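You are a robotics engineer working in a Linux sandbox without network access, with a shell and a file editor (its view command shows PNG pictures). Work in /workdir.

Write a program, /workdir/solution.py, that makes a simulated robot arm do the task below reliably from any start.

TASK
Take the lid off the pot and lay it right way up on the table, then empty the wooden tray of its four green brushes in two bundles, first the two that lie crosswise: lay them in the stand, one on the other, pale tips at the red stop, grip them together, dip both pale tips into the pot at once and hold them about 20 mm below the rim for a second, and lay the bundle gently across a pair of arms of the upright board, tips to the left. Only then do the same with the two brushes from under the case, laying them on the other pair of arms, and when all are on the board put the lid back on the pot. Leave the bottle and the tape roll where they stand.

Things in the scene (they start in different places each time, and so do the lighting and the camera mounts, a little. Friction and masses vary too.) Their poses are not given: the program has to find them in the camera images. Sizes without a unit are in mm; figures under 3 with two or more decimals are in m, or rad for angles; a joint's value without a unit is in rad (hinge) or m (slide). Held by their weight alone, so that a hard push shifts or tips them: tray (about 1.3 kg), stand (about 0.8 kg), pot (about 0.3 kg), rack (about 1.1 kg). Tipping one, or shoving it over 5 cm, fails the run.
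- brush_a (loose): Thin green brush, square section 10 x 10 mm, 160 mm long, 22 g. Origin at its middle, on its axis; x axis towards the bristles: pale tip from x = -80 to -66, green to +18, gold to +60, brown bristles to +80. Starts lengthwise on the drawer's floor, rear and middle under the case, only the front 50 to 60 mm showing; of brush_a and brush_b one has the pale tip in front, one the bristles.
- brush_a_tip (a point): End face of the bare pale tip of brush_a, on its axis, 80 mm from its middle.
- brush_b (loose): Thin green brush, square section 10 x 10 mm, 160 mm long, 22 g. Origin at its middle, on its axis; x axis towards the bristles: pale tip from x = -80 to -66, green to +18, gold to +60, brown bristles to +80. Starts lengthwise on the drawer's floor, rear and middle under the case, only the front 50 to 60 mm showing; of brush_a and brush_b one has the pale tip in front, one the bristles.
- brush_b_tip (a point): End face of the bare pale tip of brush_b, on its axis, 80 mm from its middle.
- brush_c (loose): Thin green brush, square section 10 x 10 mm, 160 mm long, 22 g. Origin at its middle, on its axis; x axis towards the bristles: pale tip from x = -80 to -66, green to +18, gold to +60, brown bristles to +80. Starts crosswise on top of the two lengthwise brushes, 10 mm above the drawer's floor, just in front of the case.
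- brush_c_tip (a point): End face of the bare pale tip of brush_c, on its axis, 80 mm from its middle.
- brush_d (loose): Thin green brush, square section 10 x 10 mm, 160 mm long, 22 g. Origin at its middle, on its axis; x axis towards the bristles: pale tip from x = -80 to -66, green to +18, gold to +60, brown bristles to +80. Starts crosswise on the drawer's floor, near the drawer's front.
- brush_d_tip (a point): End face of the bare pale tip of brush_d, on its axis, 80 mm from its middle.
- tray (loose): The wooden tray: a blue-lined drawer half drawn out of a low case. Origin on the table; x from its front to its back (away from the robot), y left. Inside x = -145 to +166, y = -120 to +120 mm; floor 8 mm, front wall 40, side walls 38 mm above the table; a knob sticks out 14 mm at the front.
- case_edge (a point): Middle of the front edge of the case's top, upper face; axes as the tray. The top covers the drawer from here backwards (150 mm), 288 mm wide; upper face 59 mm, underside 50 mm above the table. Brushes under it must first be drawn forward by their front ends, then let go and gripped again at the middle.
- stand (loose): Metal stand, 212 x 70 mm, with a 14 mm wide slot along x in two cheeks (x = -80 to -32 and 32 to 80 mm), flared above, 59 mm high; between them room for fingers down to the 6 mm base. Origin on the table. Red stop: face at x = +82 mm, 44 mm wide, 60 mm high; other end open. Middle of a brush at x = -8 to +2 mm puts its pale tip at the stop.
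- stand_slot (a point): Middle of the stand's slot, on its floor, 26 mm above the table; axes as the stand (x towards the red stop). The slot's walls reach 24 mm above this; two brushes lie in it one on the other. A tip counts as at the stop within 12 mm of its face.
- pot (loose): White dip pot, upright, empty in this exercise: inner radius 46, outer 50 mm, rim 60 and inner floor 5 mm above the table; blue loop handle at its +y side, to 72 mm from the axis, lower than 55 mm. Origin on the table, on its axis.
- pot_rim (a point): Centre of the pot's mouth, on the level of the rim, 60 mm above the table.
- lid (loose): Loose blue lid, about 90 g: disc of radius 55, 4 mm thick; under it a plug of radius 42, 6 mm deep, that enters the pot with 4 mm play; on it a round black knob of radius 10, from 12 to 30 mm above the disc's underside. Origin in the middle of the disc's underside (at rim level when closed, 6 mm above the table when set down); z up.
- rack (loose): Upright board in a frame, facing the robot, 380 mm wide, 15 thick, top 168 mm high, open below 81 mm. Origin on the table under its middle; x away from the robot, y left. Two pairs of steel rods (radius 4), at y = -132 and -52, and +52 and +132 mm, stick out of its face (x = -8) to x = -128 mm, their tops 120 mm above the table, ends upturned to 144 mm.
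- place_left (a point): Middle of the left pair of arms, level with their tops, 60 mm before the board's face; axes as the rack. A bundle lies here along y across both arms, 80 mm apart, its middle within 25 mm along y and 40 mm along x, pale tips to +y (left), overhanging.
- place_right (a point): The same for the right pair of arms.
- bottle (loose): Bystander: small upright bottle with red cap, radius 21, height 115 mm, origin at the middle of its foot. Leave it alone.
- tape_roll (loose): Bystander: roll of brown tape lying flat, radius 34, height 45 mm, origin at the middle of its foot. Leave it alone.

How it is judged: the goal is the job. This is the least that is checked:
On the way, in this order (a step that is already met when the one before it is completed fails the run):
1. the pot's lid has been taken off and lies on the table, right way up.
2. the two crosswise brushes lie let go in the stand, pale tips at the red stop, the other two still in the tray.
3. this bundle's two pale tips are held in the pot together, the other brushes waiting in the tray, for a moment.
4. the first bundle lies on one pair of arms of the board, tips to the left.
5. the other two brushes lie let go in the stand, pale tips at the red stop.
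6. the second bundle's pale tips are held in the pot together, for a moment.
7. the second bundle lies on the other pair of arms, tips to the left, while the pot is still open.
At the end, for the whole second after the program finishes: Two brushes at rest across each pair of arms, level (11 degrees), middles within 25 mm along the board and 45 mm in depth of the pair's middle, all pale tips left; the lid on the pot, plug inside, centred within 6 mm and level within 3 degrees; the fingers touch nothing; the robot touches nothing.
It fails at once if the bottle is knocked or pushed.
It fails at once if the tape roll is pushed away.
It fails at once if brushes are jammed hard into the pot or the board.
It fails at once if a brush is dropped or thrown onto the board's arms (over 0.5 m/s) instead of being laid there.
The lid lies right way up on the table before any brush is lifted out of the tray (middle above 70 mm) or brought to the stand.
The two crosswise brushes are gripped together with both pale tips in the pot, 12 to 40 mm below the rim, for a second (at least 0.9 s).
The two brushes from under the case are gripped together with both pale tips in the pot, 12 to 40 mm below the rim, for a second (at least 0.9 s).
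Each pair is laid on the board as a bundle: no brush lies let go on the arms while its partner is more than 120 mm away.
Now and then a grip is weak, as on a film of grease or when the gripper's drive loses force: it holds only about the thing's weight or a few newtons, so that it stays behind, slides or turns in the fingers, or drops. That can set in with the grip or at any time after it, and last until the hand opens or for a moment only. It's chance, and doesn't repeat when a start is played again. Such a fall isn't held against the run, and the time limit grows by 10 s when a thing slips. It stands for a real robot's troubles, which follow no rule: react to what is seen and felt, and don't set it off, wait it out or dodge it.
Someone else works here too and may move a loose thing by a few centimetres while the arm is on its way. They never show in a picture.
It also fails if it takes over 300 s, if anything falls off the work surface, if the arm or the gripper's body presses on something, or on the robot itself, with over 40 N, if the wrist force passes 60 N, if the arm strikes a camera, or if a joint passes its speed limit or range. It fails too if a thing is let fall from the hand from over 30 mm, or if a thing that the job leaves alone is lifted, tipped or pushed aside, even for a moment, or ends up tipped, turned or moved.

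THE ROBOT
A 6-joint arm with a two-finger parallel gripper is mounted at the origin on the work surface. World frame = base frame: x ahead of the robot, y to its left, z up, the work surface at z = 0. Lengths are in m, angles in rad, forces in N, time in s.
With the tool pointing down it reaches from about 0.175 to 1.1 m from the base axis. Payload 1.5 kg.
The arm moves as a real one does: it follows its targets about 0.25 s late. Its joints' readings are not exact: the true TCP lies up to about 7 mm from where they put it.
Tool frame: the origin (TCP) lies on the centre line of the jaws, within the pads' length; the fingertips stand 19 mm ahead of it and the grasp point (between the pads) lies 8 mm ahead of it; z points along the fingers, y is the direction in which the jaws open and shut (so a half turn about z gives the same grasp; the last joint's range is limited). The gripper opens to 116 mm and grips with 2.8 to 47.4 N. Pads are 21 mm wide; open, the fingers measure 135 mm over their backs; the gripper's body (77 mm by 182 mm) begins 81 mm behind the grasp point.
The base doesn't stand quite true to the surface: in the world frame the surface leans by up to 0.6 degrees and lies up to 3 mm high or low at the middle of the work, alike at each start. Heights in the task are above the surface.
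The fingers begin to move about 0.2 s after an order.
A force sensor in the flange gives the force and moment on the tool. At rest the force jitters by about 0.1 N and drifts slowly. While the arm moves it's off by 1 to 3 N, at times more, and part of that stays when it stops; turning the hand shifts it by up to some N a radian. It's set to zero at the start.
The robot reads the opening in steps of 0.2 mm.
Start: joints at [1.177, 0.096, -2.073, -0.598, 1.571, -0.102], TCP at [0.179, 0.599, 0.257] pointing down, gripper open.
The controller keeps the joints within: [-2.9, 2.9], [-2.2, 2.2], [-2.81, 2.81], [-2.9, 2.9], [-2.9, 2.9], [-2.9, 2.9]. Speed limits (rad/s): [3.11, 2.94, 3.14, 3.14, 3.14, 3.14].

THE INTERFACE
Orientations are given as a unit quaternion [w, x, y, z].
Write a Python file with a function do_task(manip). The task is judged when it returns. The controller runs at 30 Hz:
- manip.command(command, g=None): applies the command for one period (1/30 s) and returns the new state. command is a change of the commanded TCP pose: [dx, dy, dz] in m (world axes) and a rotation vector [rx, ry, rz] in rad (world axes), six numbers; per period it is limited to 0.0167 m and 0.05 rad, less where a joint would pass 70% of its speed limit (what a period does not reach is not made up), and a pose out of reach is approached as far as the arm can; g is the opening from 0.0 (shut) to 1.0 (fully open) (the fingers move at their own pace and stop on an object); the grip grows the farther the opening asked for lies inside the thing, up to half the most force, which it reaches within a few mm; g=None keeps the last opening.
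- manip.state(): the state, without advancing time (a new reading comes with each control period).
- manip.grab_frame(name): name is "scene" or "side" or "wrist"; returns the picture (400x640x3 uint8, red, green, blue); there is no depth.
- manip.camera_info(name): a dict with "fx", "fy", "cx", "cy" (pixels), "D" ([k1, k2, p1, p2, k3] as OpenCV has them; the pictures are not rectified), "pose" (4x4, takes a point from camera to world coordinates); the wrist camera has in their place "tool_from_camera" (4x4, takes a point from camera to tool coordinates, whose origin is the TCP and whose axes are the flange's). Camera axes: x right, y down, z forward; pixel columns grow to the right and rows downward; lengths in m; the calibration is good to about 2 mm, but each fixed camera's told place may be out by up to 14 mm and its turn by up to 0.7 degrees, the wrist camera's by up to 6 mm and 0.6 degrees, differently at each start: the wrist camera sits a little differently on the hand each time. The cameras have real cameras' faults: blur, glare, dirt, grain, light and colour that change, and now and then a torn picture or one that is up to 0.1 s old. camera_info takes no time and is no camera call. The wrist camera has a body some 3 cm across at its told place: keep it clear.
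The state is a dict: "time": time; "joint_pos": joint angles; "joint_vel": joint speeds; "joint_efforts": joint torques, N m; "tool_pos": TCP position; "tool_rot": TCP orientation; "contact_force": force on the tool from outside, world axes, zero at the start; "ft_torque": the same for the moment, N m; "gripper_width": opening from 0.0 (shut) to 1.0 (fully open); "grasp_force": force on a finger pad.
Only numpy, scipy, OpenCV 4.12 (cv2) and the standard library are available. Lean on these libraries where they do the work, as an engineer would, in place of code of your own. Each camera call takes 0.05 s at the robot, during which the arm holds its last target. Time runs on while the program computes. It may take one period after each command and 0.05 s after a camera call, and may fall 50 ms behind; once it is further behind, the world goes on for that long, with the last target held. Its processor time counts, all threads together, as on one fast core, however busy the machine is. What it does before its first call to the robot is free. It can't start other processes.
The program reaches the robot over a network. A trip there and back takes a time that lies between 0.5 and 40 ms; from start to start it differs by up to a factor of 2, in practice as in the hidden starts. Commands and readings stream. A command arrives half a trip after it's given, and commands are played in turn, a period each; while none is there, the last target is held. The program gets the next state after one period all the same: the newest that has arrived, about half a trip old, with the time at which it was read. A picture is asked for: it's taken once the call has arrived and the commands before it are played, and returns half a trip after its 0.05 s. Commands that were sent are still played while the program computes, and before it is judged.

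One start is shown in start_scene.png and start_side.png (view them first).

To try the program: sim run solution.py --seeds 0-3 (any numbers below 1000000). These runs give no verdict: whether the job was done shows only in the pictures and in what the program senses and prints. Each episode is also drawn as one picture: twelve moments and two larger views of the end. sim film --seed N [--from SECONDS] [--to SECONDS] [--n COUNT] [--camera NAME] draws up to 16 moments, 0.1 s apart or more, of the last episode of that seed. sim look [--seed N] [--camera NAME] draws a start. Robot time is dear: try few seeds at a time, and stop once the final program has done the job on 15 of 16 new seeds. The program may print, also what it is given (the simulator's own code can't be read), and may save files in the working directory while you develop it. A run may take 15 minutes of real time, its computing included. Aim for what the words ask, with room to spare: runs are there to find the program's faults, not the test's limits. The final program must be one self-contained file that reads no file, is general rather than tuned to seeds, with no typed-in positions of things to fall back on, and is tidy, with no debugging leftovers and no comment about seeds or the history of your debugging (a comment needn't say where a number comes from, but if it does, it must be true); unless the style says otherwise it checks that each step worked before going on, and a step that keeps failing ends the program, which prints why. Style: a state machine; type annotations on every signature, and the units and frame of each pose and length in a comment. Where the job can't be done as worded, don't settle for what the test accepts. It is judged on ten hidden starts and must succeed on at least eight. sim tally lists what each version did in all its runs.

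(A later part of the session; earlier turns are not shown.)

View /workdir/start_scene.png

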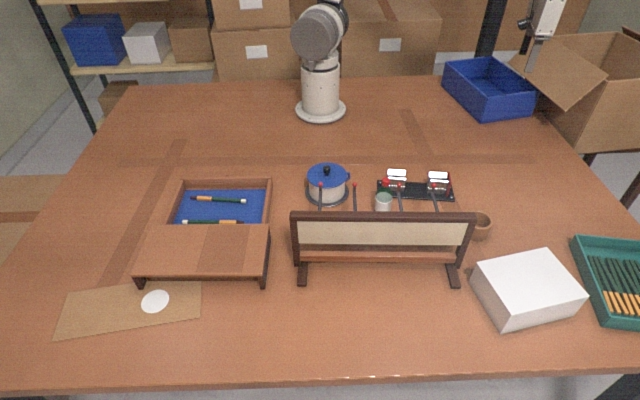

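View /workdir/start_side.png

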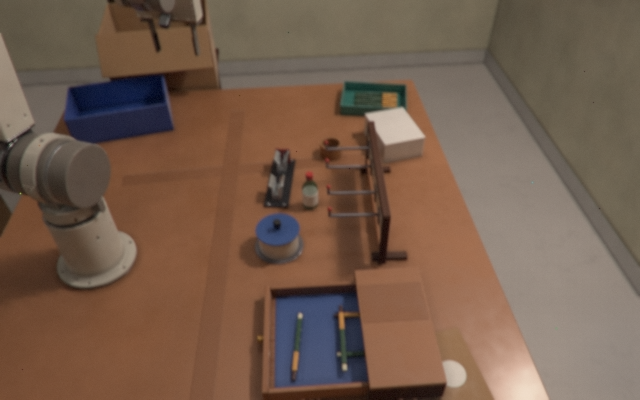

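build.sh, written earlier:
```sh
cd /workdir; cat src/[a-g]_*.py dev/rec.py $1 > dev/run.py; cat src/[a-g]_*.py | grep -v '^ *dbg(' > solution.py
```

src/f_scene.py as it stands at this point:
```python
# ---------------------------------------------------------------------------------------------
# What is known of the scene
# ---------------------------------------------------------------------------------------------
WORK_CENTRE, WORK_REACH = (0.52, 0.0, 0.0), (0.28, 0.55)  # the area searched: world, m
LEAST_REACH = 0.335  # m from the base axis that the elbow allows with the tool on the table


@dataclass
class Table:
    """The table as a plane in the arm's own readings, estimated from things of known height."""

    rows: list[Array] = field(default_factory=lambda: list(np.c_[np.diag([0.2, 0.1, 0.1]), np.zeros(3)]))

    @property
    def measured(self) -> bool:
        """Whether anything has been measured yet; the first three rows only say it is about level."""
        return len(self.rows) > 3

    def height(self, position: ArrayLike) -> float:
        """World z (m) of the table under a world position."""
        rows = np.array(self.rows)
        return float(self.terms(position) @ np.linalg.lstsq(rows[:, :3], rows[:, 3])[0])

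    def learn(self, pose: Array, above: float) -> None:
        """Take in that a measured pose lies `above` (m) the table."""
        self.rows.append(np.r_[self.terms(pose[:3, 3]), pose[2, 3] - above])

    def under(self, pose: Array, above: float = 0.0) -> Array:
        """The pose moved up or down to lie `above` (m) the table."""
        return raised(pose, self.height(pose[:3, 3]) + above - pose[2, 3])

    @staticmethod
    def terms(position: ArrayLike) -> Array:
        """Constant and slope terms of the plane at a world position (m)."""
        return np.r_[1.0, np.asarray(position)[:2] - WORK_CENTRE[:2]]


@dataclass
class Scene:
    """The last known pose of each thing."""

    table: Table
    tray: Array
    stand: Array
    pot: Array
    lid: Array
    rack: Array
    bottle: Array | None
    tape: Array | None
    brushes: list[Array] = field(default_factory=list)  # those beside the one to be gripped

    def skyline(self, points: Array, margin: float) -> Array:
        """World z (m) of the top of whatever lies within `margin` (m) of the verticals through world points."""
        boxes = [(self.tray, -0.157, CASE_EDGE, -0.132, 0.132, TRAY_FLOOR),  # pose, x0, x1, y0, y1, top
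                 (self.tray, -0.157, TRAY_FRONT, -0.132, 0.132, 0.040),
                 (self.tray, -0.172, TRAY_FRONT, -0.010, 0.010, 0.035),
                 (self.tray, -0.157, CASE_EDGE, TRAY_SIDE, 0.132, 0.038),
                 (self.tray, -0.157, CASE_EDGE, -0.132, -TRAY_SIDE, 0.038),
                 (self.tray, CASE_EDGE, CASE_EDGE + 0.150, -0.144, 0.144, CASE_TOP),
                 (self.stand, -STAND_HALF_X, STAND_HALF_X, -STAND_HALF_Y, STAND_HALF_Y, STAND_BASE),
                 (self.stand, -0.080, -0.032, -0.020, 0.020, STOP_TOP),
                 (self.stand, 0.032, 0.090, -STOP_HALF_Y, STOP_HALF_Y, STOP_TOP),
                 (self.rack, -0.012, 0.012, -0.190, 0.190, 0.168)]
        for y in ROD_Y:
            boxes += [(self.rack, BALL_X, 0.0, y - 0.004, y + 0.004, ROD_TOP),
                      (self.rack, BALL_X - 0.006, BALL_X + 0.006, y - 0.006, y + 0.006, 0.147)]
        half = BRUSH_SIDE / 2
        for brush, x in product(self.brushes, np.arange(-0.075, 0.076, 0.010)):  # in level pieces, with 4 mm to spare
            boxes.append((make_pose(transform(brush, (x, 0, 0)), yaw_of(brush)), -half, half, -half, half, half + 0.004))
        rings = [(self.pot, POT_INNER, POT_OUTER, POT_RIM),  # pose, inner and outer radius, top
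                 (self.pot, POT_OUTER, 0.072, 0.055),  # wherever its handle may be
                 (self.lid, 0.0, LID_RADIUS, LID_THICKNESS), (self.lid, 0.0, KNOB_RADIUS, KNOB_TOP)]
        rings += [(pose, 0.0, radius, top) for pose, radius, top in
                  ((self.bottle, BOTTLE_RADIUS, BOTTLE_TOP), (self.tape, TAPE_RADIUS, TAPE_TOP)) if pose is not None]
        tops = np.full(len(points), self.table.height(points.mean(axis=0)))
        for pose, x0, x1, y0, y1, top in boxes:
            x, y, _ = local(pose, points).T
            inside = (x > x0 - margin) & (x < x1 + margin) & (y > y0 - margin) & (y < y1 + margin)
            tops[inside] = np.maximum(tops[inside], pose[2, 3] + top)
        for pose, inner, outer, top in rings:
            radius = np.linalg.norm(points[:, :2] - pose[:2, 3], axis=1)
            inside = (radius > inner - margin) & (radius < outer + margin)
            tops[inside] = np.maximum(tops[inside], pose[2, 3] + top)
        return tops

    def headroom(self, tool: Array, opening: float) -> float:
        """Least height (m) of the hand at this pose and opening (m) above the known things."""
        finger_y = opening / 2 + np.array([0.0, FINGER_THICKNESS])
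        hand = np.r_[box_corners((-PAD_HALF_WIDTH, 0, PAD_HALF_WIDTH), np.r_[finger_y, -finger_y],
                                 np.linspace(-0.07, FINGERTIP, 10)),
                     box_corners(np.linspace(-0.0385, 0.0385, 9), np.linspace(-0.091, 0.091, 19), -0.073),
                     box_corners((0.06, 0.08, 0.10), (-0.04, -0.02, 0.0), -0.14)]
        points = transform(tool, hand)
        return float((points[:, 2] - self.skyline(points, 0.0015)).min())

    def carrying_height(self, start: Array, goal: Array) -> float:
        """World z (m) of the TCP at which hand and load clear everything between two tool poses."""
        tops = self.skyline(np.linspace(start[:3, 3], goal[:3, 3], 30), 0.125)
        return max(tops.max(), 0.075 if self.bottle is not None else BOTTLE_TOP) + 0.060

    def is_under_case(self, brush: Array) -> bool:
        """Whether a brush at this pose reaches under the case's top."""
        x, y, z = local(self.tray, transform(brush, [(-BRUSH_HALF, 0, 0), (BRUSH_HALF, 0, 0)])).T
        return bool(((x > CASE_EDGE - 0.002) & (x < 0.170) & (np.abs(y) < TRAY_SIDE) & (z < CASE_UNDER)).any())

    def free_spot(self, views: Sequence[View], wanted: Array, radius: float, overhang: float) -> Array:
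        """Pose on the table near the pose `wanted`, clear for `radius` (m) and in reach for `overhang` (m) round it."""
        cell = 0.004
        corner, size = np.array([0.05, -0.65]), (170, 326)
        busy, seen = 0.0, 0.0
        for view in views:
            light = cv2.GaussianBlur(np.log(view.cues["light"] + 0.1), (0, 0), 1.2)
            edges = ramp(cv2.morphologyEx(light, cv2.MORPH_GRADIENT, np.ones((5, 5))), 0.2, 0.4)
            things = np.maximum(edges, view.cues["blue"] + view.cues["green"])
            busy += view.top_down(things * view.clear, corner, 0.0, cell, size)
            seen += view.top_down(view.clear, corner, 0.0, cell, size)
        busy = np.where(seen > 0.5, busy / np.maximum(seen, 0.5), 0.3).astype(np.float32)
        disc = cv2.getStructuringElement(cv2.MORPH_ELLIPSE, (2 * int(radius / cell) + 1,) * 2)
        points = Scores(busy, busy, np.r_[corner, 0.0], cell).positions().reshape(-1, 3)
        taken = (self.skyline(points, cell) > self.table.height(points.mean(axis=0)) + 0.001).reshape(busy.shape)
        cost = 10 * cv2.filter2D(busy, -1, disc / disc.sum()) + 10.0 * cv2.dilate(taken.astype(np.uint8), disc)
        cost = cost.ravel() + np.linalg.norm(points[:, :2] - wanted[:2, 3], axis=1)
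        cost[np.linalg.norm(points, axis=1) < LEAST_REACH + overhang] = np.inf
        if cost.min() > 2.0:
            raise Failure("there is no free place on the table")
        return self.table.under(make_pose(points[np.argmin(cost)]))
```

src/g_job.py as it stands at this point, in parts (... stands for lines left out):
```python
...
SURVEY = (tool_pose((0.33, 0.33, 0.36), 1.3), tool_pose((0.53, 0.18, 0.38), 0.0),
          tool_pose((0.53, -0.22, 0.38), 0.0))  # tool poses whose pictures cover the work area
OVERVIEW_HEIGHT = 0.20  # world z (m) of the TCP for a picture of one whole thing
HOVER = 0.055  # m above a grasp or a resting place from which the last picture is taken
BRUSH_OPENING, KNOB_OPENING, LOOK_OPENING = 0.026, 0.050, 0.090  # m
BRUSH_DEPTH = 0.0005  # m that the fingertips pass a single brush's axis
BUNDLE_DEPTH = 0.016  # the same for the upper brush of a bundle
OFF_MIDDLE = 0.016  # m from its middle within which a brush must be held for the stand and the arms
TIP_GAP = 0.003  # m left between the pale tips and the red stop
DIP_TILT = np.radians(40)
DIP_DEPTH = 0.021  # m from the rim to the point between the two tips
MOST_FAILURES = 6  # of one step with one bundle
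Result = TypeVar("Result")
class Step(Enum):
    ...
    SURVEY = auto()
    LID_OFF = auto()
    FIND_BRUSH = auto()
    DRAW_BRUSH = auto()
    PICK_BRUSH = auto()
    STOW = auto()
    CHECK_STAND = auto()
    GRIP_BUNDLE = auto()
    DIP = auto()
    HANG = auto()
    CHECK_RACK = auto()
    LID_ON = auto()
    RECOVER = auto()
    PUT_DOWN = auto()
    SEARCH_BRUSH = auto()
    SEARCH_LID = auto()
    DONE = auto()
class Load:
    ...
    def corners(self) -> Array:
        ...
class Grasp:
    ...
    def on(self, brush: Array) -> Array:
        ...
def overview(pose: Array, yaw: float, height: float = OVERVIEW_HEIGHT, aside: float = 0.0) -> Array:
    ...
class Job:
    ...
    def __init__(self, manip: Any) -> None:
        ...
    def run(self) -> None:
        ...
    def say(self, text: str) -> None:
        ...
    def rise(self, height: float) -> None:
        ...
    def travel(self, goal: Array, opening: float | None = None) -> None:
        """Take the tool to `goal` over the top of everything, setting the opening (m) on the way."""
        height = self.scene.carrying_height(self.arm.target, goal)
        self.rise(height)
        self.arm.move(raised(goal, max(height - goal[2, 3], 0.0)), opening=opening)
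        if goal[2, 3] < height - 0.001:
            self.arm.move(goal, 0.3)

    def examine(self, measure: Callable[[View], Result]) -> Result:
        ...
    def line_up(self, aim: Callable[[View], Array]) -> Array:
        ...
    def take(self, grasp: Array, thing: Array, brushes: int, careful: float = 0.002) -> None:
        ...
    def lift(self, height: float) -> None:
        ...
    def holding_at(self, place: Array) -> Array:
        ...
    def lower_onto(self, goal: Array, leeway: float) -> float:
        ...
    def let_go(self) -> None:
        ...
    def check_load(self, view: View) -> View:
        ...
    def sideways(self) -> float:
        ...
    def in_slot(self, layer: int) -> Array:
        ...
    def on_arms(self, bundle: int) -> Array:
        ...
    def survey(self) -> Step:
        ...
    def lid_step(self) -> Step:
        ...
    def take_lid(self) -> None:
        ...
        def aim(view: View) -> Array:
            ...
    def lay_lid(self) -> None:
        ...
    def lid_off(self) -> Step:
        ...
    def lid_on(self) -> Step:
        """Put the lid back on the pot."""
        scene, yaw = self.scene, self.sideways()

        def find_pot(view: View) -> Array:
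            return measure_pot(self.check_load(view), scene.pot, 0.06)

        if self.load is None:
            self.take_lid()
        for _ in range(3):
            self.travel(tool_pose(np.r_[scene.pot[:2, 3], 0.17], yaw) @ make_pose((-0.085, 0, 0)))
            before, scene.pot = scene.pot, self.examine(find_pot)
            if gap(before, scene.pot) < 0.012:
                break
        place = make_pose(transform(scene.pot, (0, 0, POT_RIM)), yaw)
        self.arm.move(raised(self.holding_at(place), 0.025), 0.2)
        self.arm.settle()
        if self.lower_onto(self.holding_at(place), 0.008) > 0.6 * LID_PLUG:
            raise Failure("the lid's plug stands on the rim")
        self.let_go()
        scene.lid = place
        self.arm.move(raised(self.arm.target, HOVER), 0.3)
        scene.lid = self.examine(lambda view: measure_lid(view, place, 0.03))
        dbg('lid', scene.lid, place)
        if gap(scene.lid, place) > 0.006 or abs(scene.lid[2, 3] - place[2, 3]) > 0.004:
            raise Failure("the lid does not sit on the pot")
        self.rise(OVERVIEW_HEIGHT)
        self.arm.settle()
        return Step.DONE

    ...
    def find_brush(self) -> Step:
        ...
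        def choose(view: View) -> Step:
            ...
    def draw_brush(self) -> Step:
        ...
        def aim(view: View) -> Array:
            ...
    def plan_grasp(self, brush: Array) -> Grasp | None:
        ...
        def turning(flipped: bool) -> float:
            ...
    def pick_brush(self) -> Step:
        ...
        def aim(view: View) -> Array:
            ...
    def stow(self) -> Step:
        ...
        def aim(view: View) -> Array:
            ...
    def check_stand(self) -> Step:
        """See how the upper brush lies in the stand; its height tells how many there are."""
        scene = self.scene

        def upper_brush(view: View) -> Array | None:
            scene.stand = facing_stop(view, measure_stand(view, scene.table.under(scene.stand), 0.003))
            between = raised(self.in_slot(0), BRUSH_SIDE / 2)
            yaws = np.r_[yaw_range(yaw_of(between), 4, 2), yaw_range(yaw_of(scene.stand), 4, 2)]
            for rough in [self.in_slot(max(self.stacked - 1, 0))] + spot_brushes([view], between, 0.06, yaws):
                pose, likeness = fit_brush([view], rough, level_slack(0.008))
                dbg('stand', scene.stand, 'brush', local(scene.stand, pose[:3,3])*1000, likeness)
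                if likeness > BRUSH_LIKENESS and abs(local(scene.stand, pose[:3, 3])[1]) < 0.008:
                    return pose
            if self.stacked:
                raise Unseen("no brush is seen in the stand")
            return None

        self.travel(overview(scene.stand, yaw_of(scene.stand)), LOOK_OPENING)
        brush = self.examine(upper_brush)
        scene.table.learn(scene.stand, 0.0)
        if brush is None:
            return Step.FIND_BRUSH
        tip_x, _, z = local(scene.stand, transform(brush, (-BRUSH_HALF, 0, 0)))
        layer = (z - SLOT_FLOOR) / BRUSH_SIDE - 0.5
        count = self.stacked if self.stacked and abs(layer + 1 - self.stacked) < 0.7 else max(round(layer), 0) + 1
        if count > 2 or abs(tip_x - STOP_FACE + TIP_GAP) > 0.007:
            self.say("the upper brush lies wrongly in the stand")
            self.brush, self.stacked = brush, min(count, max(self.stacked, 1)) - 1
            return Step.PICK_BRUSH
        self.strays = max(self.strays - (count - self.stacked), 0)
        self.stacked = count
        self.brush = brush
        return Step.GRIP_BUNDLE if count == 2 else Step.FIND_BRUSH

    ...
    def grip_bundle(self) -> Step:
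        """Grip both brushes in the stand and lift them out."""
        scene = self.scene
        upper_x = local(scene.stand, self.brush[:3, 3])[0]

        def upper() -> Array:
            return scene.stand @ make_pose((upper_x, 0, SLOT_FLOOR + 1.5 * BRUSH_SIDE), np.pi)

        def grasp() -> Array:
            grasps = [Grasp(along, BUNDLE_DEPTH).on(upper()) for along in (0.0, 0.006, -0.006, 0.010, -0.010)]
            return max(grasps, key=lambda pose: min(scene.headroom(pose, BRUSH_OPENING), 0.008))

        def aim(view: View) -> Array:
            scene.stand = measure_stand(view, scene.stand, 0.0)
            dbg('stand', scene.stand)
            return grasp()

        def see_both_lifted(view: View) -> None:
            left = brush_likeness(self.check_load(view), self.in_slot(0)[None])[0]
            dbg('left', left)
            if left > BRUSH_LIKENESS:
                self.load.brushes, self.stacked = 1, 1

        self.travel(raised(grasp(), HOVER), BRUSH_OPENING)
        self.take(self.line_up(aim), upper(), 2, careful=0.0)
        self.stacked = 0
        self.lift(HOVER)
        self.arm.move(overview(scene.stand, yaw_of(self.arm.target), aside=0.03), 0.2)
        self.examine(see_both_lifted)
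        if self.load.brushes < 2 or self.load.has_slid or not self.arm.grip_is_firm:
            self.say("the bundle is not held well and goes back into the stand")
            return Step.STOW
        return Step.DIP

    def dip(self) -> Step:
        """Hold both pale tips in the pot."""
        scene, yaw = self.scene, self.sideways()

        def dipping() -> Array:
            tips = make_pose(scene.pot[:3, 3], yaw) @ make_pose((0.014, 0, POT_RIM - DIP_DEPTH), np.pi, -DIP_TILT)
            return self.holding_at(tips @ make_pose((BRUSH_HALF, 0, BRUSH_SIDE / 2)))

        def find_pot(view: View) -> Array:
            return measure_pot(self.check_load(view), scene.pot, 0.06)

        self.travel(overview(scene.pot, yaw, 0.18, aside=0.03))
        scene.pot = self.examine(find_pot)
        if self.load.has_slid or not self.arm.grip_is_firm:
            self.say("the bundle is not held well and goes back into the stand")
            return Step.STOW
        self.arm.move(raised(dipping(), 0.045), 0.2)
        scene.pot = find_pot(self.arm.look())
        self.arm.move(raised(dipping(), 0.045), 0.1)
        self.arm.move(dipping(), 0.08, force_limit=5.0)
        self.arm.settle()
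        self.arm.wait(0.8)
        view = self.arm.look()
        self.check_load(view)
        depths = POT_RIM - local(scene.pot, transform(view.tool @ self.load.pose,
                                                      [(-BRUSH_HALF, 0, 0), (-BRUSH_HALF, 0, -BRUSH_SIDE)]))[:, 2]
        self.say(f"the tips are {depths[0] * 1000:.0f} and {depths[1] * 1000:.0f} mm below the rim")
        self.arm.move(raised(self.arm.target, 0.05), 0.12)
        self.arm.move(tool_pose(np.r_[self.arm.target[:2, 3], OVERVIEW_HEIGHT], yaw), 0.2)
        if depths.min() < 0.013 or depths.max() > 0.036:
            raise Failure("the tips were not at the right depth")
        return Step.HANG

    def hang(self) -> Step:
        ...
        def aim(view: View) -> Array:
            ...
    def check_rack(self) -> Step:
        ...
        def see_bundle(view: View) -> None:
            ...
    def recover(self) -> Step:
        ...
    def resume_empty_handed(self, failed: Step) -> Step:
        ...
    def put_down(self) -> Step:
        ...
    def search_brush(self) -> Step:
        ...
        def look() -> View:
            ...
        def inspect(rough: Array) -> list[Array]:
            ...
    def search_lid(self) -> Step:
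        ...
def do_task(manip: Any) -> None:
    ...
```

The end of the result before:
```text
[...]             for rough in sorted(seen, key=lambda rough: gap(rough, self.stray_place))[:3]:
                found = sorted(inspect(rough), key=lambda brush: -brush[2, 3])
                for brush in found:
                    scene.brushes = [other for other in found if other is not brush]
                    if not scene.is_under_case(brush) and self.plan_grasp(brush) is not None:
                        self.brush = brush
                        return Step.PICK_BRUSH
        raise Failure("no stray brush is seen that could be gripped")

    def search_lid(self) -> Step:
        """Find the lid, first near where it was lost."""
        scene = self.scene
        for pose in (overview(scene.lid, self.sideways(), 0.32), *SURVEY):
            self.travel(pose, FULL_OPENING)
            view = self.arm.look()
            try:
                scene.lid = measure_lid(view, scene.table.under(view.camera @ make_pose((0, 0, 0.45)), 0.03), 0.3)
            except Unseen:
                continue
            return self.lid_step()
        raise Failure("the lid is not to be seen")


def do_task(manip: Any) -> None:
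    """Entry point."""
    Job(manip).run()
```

```bash
cd /workdir && python3 - <<'EOF'
s=open('src/f_scene.py').read()
s=s.replace('''    def headroom(self, tool: Array, opening: float) -> float:
        """Least height (m) of the hand at this pose and opening (m) above the known things."""''','''    def headroom(self, tool: Array, opening: float, margin: float = 0.0015) -> float:
        """Least height (m) of the hand, at this pose and opening (m), above the things within `margin` (m)."""''').replace("self.skyline(points, 0.0015)","self.skyline(points, margin)")
s=s.replace("np.linspace(-0.0385, 0.0385, 9), np.linspace(-0.091, 0.091, 19)","np.linspace(-0.0385, 0.0385, 11), np.linspace(-0.091, 0.091, 21)")
open('src/f_scene.py','w').write(s)
s=open('src/g_job.py').read()
s=s.replace('''            tips = make_pose(scene.pot[:3, 3], yaw) @ make_pose((0.014, 0, POT_RIM - DIP_DEPTH), np.pi, -DIP_TILT)
            return self.holding_at(tips @ make_pose((BRUSH_HALF, 0, BRUSH_SIDE / 2)))
''','''            """Tool pose with the tips a little past the pot's axis, turned off the board if it is close."""
            tips = make_pose((0.014, 0, POT_RIM - DIP_DEPTH), np.pi, -DIP_TILT)
            upper = tips @ make_pose((BRUSH_HALF, 0, BRUSH_SIDE / 2))
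            poses = [self.holding_at(make_pose(scene.pot[:3, 3], yaw + turn) @ upper) for turn in (0, 0.25, 0.5, -0.25)]
            dbg('diproom', scene.headroom(poses[0], BRUSH_SIDE, 0.012)*1000)
            return max(poses, key=lambda pose: min(scene.headroom(pose, BRUSH_SIDE, 0.012), 0.010))
''')
s=s.replace('''        self.arm.move(raised(dipping(), 0.045), 0.1)
        self.arm.move(dipping(), 0.08, force_limit=5.0)''','''        goal = dipping()
        self.arm.move(raised(goal, 0.045), 0.1)
        self.arm.move(goal, 0.08, force_limit=5.0)''')
s=s.replace('''        self.arm.move(raised(self.holding_at(place), 0.025), 0.2)
        self.arm.settle()
        if self.lower_onto(self.holding_at(place), 0.008)''','''        goal = self.holding_at(place)
        self.travel(raised(goal, 0.025))
        self.arm.settle()
        if self.lower_onto(goal, 0.008)''')
s=s.replace('''        self.rise(height)
        self.arm.move(raised(goal, max(height - goal[2, 3], 0.0)), opening=opening)''','''        self.rise(height)
        self.arm.move(raised(goal, max(height - goal[2, 3], 0.0)), opening=opening)''')
s=s.replace('''            self.brush, self.stacked = brush, min(count, max(self.stacked, 1)) - 1
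''','''            self.brush, self.stacked = brush, min(count, max(self.stacked, 1)) - 1
            self.strays, self.stray_place = max(self.strays, 1), brush
''')
s=s.replace("        self.take(self.line_up(aim), upper(), 2, careful=0.0)\n","        self.take(self.line_up(aim), upper(), 2, careful=0.0)\n        dbg('bodyroom', [round(scene.headroom(self.arm.target, 0.0, m)*1000) for m in (0.005,0.015)], local(scene.rack, scene.stand[:3,3])*1000, local(scene.rack, scene.pot[:3,3])*1000, local(scene.stand, scene.bottle[:3,3])*1000)\n")
open('src/g_job.py','w').write(s)
EOF
cat > dev/plan.txt <<'EOF'
dict(stop=1,by={
(729,87,8):[('GRIP_BUNDLE','p[2,3]>.075'),('DIP','gap(p,s.stand)>0.08')],
(714,79,232):[('HANG','t>0.1')],
(714,108,-16):[('DIP','t>0.5')],
(696,60,8):[('DIP','pitch_of(p)>0.4')],
})
EOF
sh dev/build.sh dev/inject.py; time sim run dev/run.py --seeds 4-7 > logs4.txt; grep -E "^seed|peaks|failed|looking|giving|done|tips are|wrongly|not held|early|Error|Trace|data/r_|INJECT|SEARCH|PUT_DOWN|stray|harness|room \[|Grasp.along=np.float64.-?0.0[1-9]" logs4.txt
```

```text
seed 4: stopped at 310.01 s: out of time (310.01 s, 28.97 s of it while the program computed)
  peaks (forces smoothed over 0.04 s; joint_speed as a share of its limit): {'wrist_N': 14.31, 'joint_speed': 0.58}
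    Traceback (most recent call last):
    Traceback (most recent call last):
    OSError: [Errno 27] File too large
    /workdir/data/r_221548691.pkl
              v15 bodyroom [18, 18] [-276.6  -54.3   -6.2] [-280.   185.3   -7.9] [144.9 -81.7   6.2]
    INJECT ('GRIP_BUNDLE', 'p[2,3]>.075') (460.0 8.4 75.6 y89.0 p-0.1)
      62.8 s  GRIP_BUNDLE failed: the thing has slipped out of the fingers
              v17 bodyroom [18, 18] [-276.6  -54.2   -6.2] [-280.   185.3   -7.9] [144.8 -81.9   6.2]
    INJECT ('DIP', 'gap(p,s.stand)>0.08') (501.8 78.5 212.5 y92.1 p-0.1)
      73.3 s  DIP failed: the thing has slipped out of the fingers
      74.7 s  SEARCH_BRUSH
              v21 stray (544.5 195.4 1.9 y-144.0 p0.0) (545.3 195.4 -1.0 y-143.6 p0.0) 1
              v21 stray (494.5 233.4 1.9 y-116.0 p0.0) (495.1 234.7 -1.8 y-116.3 p0.0) 1
              v22 brush (494.9 234.6 -1.8 y-116.1 p0.0) Grasp(along=np.float64(-0.065), depth=0.003, flipped=False, opening=0.026, aside=0.0)
      90.9 s  PUT_DOWN
      99.6 s  SEARCH_BRUSH
              v25 stray (565.7 506.4 -0.7 y-116.0 p0.0) (564.7 506.0 -3.0 y-115.2 p0.0) 1
     114.1 s  PICK_BRUSH failed: the grip is only 4.7 N
     115.4 s  SEARCH_BRUSH
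              v29 stray (565.2 505.9 -0.7 y-116.0 p0.0) (564.4 506.0 -4.5 y-115.8 p0.0) 1
     139.5 s  SEARCH_BRUSH
              v35 stray (543.8 195.7 1.9 y-144.0 p0.0) (545.6 196.4 0.3 y-143.4 p0.0) 1
              v38 stray (544.8 195.7 2.0 y-144.0 p0.0) (545.4 196.1 -1.8 y-143.3 p0.0) 1
              v40 stray (544.8 195.7 2.1 y-144.0 p0.0) (545.8 196.6 0.9 y-143.2 p-5.5) 1
              v42 stray (548.8 177.7 52.6 y-144.0 p0.0) (549.0 188.6 21.2 y-139.2 p-9.5) 0.6667
              v47 stray (546.3 197.5 1.9 y-144.0 p0.0) (545.7 196.3 0.0 y-143.1 p0.0) 1
     174.0 s  SEARCH_BRUSH failed: no stray brush is seen that could be gripped
     176.5 s  looking again: no brush to take is seen in the drawer
     178.0 s  looking again: no brush to take is seen in the drawer
     179.5 s  FIND_BRUSH failed: no brush to take is seen in the drawer
     180.1 s  SEARCH_BRUSH
              v56 stray (546.0 197.2 2.0 y-144.0 p0.0) (546.1 196.5 -0.6 y-143.3 p-4.2) 1
              v61 stray (548.8 178.5 52.6 y-144.0 p0.0) (547.1 195.8 1.2 y-142.6 p0.0) 0.6667
              v63 stray (546.8 196.5 2.7 y-144.0 p0.0) (545.3 196.2 7.4 y-142.4 p-3.7) 1
              v65 stray (544.8 196.5 2.1 y-144.0 p0.0) (545.6 196.9 1.1 y-142.8 p-6.4) 1
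     209.5 s  SEARCH_BRUSH failed: no stray brush is seen that could be gripped
     212.6 s  looking again: no brush to take is seen in the drawer
     214.0 s  looking again: no brush to take is seen in the drawer
     215.6 s  FIND_BRUSH failed: no brush to take is seen in the drawer
     216.2 s  SEARCH_BRUSH
              v73 stray (545.9 197.3 2.0 y-144.0 p0.0) (546.1 196.4 -0.7 y-143.4 p-4.0) 1
              v78 stray (548.7 178.5 52.6 y-144.0 p0.0) (549.0 189.0 20.0 y-139.5 p-8.9) 0.6667
              v80 stray (546.7 196.5 2.7 y-144.0 p0.0) (545.4 196.1 7.4 y-142.5 p-3.6) 1
              v82 stray (544.7 196.5 2.1 y-144.0 p0.0) (545.6 196.8 0.9 y-142.9 p-6.8) 1
     244.9 s  SEARCH_BRUSH failed: no stray brush is seen that could be gripped
     248.0 s  looking again: no brush to take is seen in the drawer
     249.4 s  looking again: no brush to take is seen in the drawer
     250.9 s  FIND_BRUSH failed: no brush to take is seen in the drawer
     251.5 s  SEARCH_BRUSH
              v90 stray (545.8 197.2 2.0 y-144.0 p0.0) (546.1 196.5 -1.0 y-143.3 p-4.4) 1
              v95 stray (548.8 178.5 52.6 y-144.0 p0.0) (549.0 189.0 20.0 y-139.4 p-8.9) 0.6667
              v97 stray (546.8 196.5 2.7 y-144.0 p0.0) (546.2 195.1 7.2 y-144.1 p-4.3) 1
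              v99 stray (544.8 196.5 2.1 y-144.0 p0.0) (545.6 196.8 1.8 y-142.8 p-7.1) 1
     279.3 s  SEARCH_BRUSH failed: no stray brush is seen that could be gripped
     282.5 s  looking again: no brush to take is seen in the drawer
     283.9 s  looking again: no brush to take is seen in the drawer
     285.4 s  FIND_BRUSH failed: no brush to take is seen in the drawer
     286.0 s  SEARCH_BRUSH
              v107 stray (546.0 197.2 2.0 y-144.0 p0.0) (546.1 196.5 -0.5 y-143.3 p-4.2) 1
              v112 stray (548.9 178.3 52.6 y-144.0 p0.0) (549.1 188.6 20.9 y-139.5 p-9.1) 0.7839
seed 5: ran (202.99 s, 7.51 s of it while the program computed)
  peaks (forces smoothed over 0.04 s; joint_speed as a share of its limit): {'wrist_N': 8.75, 'joint_speed': 0.46}
    /workdir/data/r_221548550.pkl
              v15 bodyroom [18, 18] [-269.1  141.3   -6.6] [-290.9  -68.4   -6.1] [ 112.  -174.9    6.6]
      73.8 s  the tips are 16 and 24 mm below the rim
    INJECT ('HANG', 't>0.1') (417.3 -22.7 187.3 y87.9 p6.6)
      76.0 s  HANG failed: the thing has slipped out of the fingers
      76.6 s  SEARCH_BRUSH
              v22 stray (433.2 6.6 4.8 y-80.0 p0.0) (436.3 -2.2 48.2 y-79.7 p-34.0) 1
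              v22 stray (405.2 2.6 4.8 y-100.0 p0.0) (409.5 -4.6 48.4 y-95.0 p-34.9) 1
      86.3 s  looking again: the brush is not where it was expected
     104.6 s  SEARCH_BRUSH
              v29 stray (434.2 4.6 4.8 y-80.0 p0.0) (436.5 -2.3 48.3 y-80.0 p-34.2) 1
     119.3 s  PICK_BRUSH failed: the fingers have closed on nothing
     121.2 s  SEARCH_BRUSH
              v33 stray (434.0 6.4 4.8 y-80.0 p0.0) (436.6 -2.4 48.4 y-79.7 p-34.5) 1
     135.8 s  PICK_BRUSH failed: the fingers have closed on nothing
     137.7 s  SEARCH_BRUSH
              v37 stray (434.0 6.4 4.8 y-80.0 p0.0) (436.9 -2.4 47.9 y-79.5 p-34.4) 1
     152.0 s  PICK_BRUSH failed: the fingers have closed on nothing
     153.8 s  SEARCH_BRUSH
              v41 stray (434.0 6.4 4.8 y-80.0 p0.0) (437.1 -2.3 47.8 y-79.1 p-34.0) 1
     168.7 s  PICK_BRUSH failed: the fingers have closed on nothing
     170.5 s  SEARCH_BRUSH
              v45 stray (434.0 6.4 4.8 y-80.0 p0.0) (437.3 -2.4 48.2 y-79.1 p-34.1) 1
     185.0 s  PICK_BRUSH failed: the fingers have closed on nothing
     186.9 s  SEARCH_BRUSH
              v49 stray (435.9 4.2 4.8 y-80.0 p0.0) (437.7 -2.4 48.5 y-78.8 p-34.2) 1
     201.7 s  PICK_BRUSH failed: the fingers have closed on nothing
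     201.7 s  giving up: PICK_BRUSH has failed 6 times, the last time as the fingers have closed on nothing
seed 6: stopped at 294.22 s: the program stopped with an error, or used up its computing time (294.22 s, 28.54 s of it while the program computed)
  peaks (forces smoothed over 0.04 s; joint_speed as a share of its limit): {'wrist_N': 10.81, 'joint_speed': 0.55}
    Traceback (most recent call last):
    OSError: [Errno 27] File too large
    /workdir/data/r_221548442.pkl
              v15 bodyroom [18, 18] [-297.7 -129.7   -6.2] [-278.4  113.1   -7.1] [ 350.5 -231.7    6.2]
    INJECT ('DIP', 't>0.5') (469.8 -24.5 207.9 y93.6 p-0.1)
      66.9 s  DIP failed: the thing has slipped out of the fingers
      68.2 s  SEARCH_BRUSH
              v19 stray (476.8 141.2 3.2 y-116.0 p0.0) (476.3 142.5 3.8 y-116.0 p4.4) 0.9671
              v19 stray (508.8 153.2 3.2 y-92.0 p0.0) (509.6 153.3 -2.2 y-91.0 p0.0) 0.9841
              v19 stray (508.8 163.2 3.2 y-64.0 p0.0) (510.0 161.4 26.9 y-68.7 p31.1) 0.4136
      92.4 s  SEARCH_BRUSH
              v25 stray (509.3 152.9 3.1 y-92.0 p0.0) (510.0 153.1 -2.4 y-91.7 p0.0) 1
              v29 stray (510.2 153.8 3.0 y-92.0 p0.0) (510.1 153.0 -2.0 y-91.8 p0.0) 1
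              v31 stray (510.2 153.8 2.8 y-92.0 p0.0) (510.6 152.8 -1.7 y-91.7 p0.0) 1
              v33 stray (510.2 151.8 2.6 y-92.0 p0.0) (510.7 152.4 -1.3 y-92.2 p0.0) 1
     124.0 s  SEARCH_BRUSH failed: no stray brush is seen that could be gripped
     127.7 s  looking again: no brush to take is seen in the drawer
     129.2 s  looking again: no brush to take is seen in the drawer
     130.7 s  FIND_BRUSH failed: no brush to take is seen in the drawer
     131.2 s  SEARCH_BRUSH
              v46 stray (509.9 152.8 3.0 y-92.0 p0.0) (510.0 153.2 -1.8 y-91.8 p0.0) 1
              v49 stray (509.4 153.8 3.0 y-92.0 p0.0) (510.1 153.4 -0.3 y-91.9 p0.0) 1
              v51 stray (511.4 153.8 2.8 y-92.0 p0.0) (510.6 152.8 -1.9 y-91.9 p0.0) 1
              v53 stray (511.4 153.8 2.7 y-92.0 p0.0) (510.7 152.5 -1.3 y-92.2 p0.0) 1
     161.6 s  SEARCH_BRUSH failed: no stray brush is seen that could be gripped
     165.2 s  looking again: no brush to take is seen in the drawer
     166.7 s  looking again: no brush to take is seen in the drawer
     168.2 s  FIND_BRUSH failed: no brush to take is seen in the drawer
     168.8 s  SEARCH_BRUSH
              v61 stray (509.9 152.8 3.0 y-92.0 p0.0) (510.2 153.1 -2.3 y-91.8 p0.0) 0.9818
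              v64 stray (509.4 153.7 3.0 y-92.0 p0.0) (509.9 153.3 -0.3 y-91.6 p0.0) 1
              v66 stray (511.4 153.7 2.8 y-92.0 p0.0) (510.4 152.7 -2.6 y-91.8 p0.0) 1
              v68 stray (509.4 153.7 2.7 y-92.0 p0.0) (510.6 152.5 -1.5 y-92.1 p0.0) 1
     194.1 s  SEARCH_BRUSH failed: no stray brush is seen that could be gripped
     197.5 s  looking again: no brush to take is seen in the drawer
     199.0 s  looking again: no brush to take is seen in the drawer
     200.5 s  FIND_BRUSH failed: no brush to take is seen in the drawer
     201.0 s  SEARCH_BRUSH
              v79 stray (510.0 154.0 3.0 y-92.0 p0.0) (510.2 153.0 -2.1 y-91.9 p0.0) 1
              v81 stray (510.0 154.0 2.8 y-92.0 p0.0) (510.7 152.9 -1.3 y-92.0 p0.0) 1
              v83 stray (510.0 152.0 2.7 y-92.0 p0.0) (510.6 152.1 -2.5 y-92.1 p0.0) 1
     226.2 s  SEARCH_BRUSH failed: no stray brush is seen that could be gripped
     229.5 s  looking again: no brush to take is seen in the drawer
     231.0 s  looking again: no brush to take is seen in the drawer
     232.4 s  FIND_BRUSH failed: no brush to take is seen in the drawer
     233.1 s  SEARCH_BRUSH
              v93 stray (509.9 152.8 3.0 y-92.0 p0.0) (509.9 153.1 -2.1 y-91.6 p0.0) 1
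              v96 stray (509.5 153.7 3.0 y-92.0 p0.0) (510.1 153.4 -0.1 y-91.7 p0.0) 1
              v98 stray (511.5 153.7 2.8 y-92.0 p0.0) (510.7 152.8 -1.4 y-92.0 p0.0) 1
              v100 stray (509.5 151.7 2.7 y-92.0 p0.0) (510.3 152.4 -1.8 y-92.2 p0.0) 1
     262.4 s  SEARCH_BRUSH failed: no stray brush is seen that could be gripped
     265.9 s  looking again: no brush to take is seen in the drawer
     267.4 s  looking again: no brush to take is seen in the drawer
     268.9 s  FIND_BRUSH failed: no brush to take is seen in the drawer
     269.5 s  SEARCH_BRUSH
              v108 stray (509.9 152.8 3.0 y-92.0 p0.0) (510.2 153.0 -2.3 y-91.7 p0.0) 0.9785
              v111 stray (509.5 153.7 3.0 y-92.0 p0.0) (510.0 153.4 -0.0 y-91.7 p0.0) 1
              v113 stray (511.5 153.7 2.8 y-92.0 p0.0) (510.8 152.8 -2.1 y-92.0 p0.0) 1
              v115 stray (509.5 153.7 2.7 y-92.0 p0.0) (510.6 152.6 -1.1 y-92.4 p0.0) 1
     294.2 s  SEARCH_BRUSH failed: no stray brush is seen that could be gripped
     294.2 s  giving up: SEARCH_BRUSH has failed 6 times, the last time as no stray brush is seen that could be gripped
seed 7: ran (223.02 s, 8.43 s of it while the program computed)
  peaks (forces smoothed over 0.04 s; joint_speed as a share of its limit): {'wrist_N': 33.89, 'joint_speed': 0.58}
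    /workdir/data/r_221548440.pkl
      50.1 s  PICK_BRUSH failed: the grip is only 3.2 N
              v17 bodyroom [18, 18] [-276.4  -75.6   -5.9] [-277.1  163.8   -8. ] [144.7 -97.    5.9]
    INJECT ('DIP', 'pitch_of(p)>0.4') (442.6 198.3 146.6 y85.6 p24.0)
      79.2 s  DIP failed: the thing has slipped out of the fingers
      81.1 s  SEARCH_BRUSH
              v22 stray (428.7 218.4 2.5 y-88.0 p0.0) (426.5 223.4 48.3 y-89.0 p-20.8) 1
              v22 stray (448.7 222.4 2.5 y-80.0 p0.0) (445.1 221.5 53.1 y-80.9 p-36.0) 1
              v23 brush (444.1 224.6 50.8 y-81.3 p-36.0) Grasp(along=np.float64(0.025), depth=0.003, flipped=False, opening=0.018, aside=0.0)
      96.9 s  PICK_BRUSH failed: the fingers have closed on nothing
      98.7 s  SEARCH_BRUSH
              v26 stray (428.4 218.7 2.5 y-88.0 p0.0) (426.1 220.0 51.1 y-90.1 p-36.1) 1
              v26 stray (448.4 222.7 2.5 y-80.0 p0.0) (445.3 221.7 54.3 y-81.2 p-36.5) 1
              v27 brush (444.1 224.9 51.8 y-81.5 p-36.5) Grasp(along=np.float64(0.04), depth=0.003, flipped=False, opening=0.018, aside=0.0025)
     114.5 s  PICK_BRUSH failed: the fingers have closed on nothing
     116.5 s  SEARCH_BRUSH
              v30 stray (428.9 218.2 2.5 y-88.0 p0.0) (426.1 223.3 48.3 y-89.2 p-20.6) 1
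              v30 stray (448.9 224.2 2.5 y-76.0 p0.0) (446.5 221.7 53.6 y-80.1 p-36.2) 1
              v31 brush (445.6 224.9 51.2 y-78.7 p-36.2) Grasp(along=np.float64(0.025), depth=0.003, flipped=False, opening=0.018, aside=0.0)
     132.9 s  PICK_BRUSH failed: the fingers have closed on nothing
     134.8 s  SEARCH_BRUSH
              v34 stray (428.5 216.8 2.5 y-88.0 p0.0) (425.7 219.8 51.9 y-90.3 p-36.0) 1
              v34 stray (450.5 220.8 2.5 y-80.0 p0.0) (446.5 221.8 54.9 y-80.3 p-36.6) 1
     144.8 s  looking again: the brush is not where it was expected
              v36 brush (446.0 225.1 52.5 y-80.6 p-36.6) Grasp(along=np.float64(0.025), depth=0.003, flipped=False, opening=0.018, aside=0.0025)
     152.5 s  PICK_BRUSH failed: the fingers have closed on nothing
     154.4 s  SEARCH_BRUSH
              v39 stray (428.5 216.8 2.5 y-88.0 p0.0) (425.6 219.6 50.7 y-89.8 p-35.9) 1
              v39 stray (452.5 222.8 2.5 y-76.0 p0.0) (447.4 221.6 50.6 y-76.0 p-35.2) 1
              v40 brush (425.6 221.5 49.3 y-89.7 p-35.9) Grasp(along=np.float64(0.015), depth=0.003, flipped=False, opening=0.018, aside=-0.0025)
     171.0 s  PUT_DOWN
     178.7 s  SEARCH_BRUSH
              v43 stray (242.5 340.8 2.4 y-88.0 p0.0) (241.9 340.5 -4.4 y-89.4 p0.0) 1
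     204.1 s  SEARCH_BRUSH
              v50 stray (443.4 234.6 2.4 y-76.0 p0.0) (447.9 221.7 45.3 y-77.2 p-33.6) 1
     221.7 s  PICK_BRUSH failed: the fingers have closed on nothing
     221.7 s  giving up: PICK_BRUSH has failed 6 times, the last time as the fingers have closed on nothing
seed 4 drawn, picture: /workdir/pics/film_28_4.png
seed 5 drawn, picture: /workdir/pics/film_28_5.png
seed 6 drawn, picture: /workdir/pics/film_28_6.png
seed 7 drawn, picture: /workdir/pics/film_28_7.png

real	7m21.996s
user	0m0.050s
sys	0m0.004s
```

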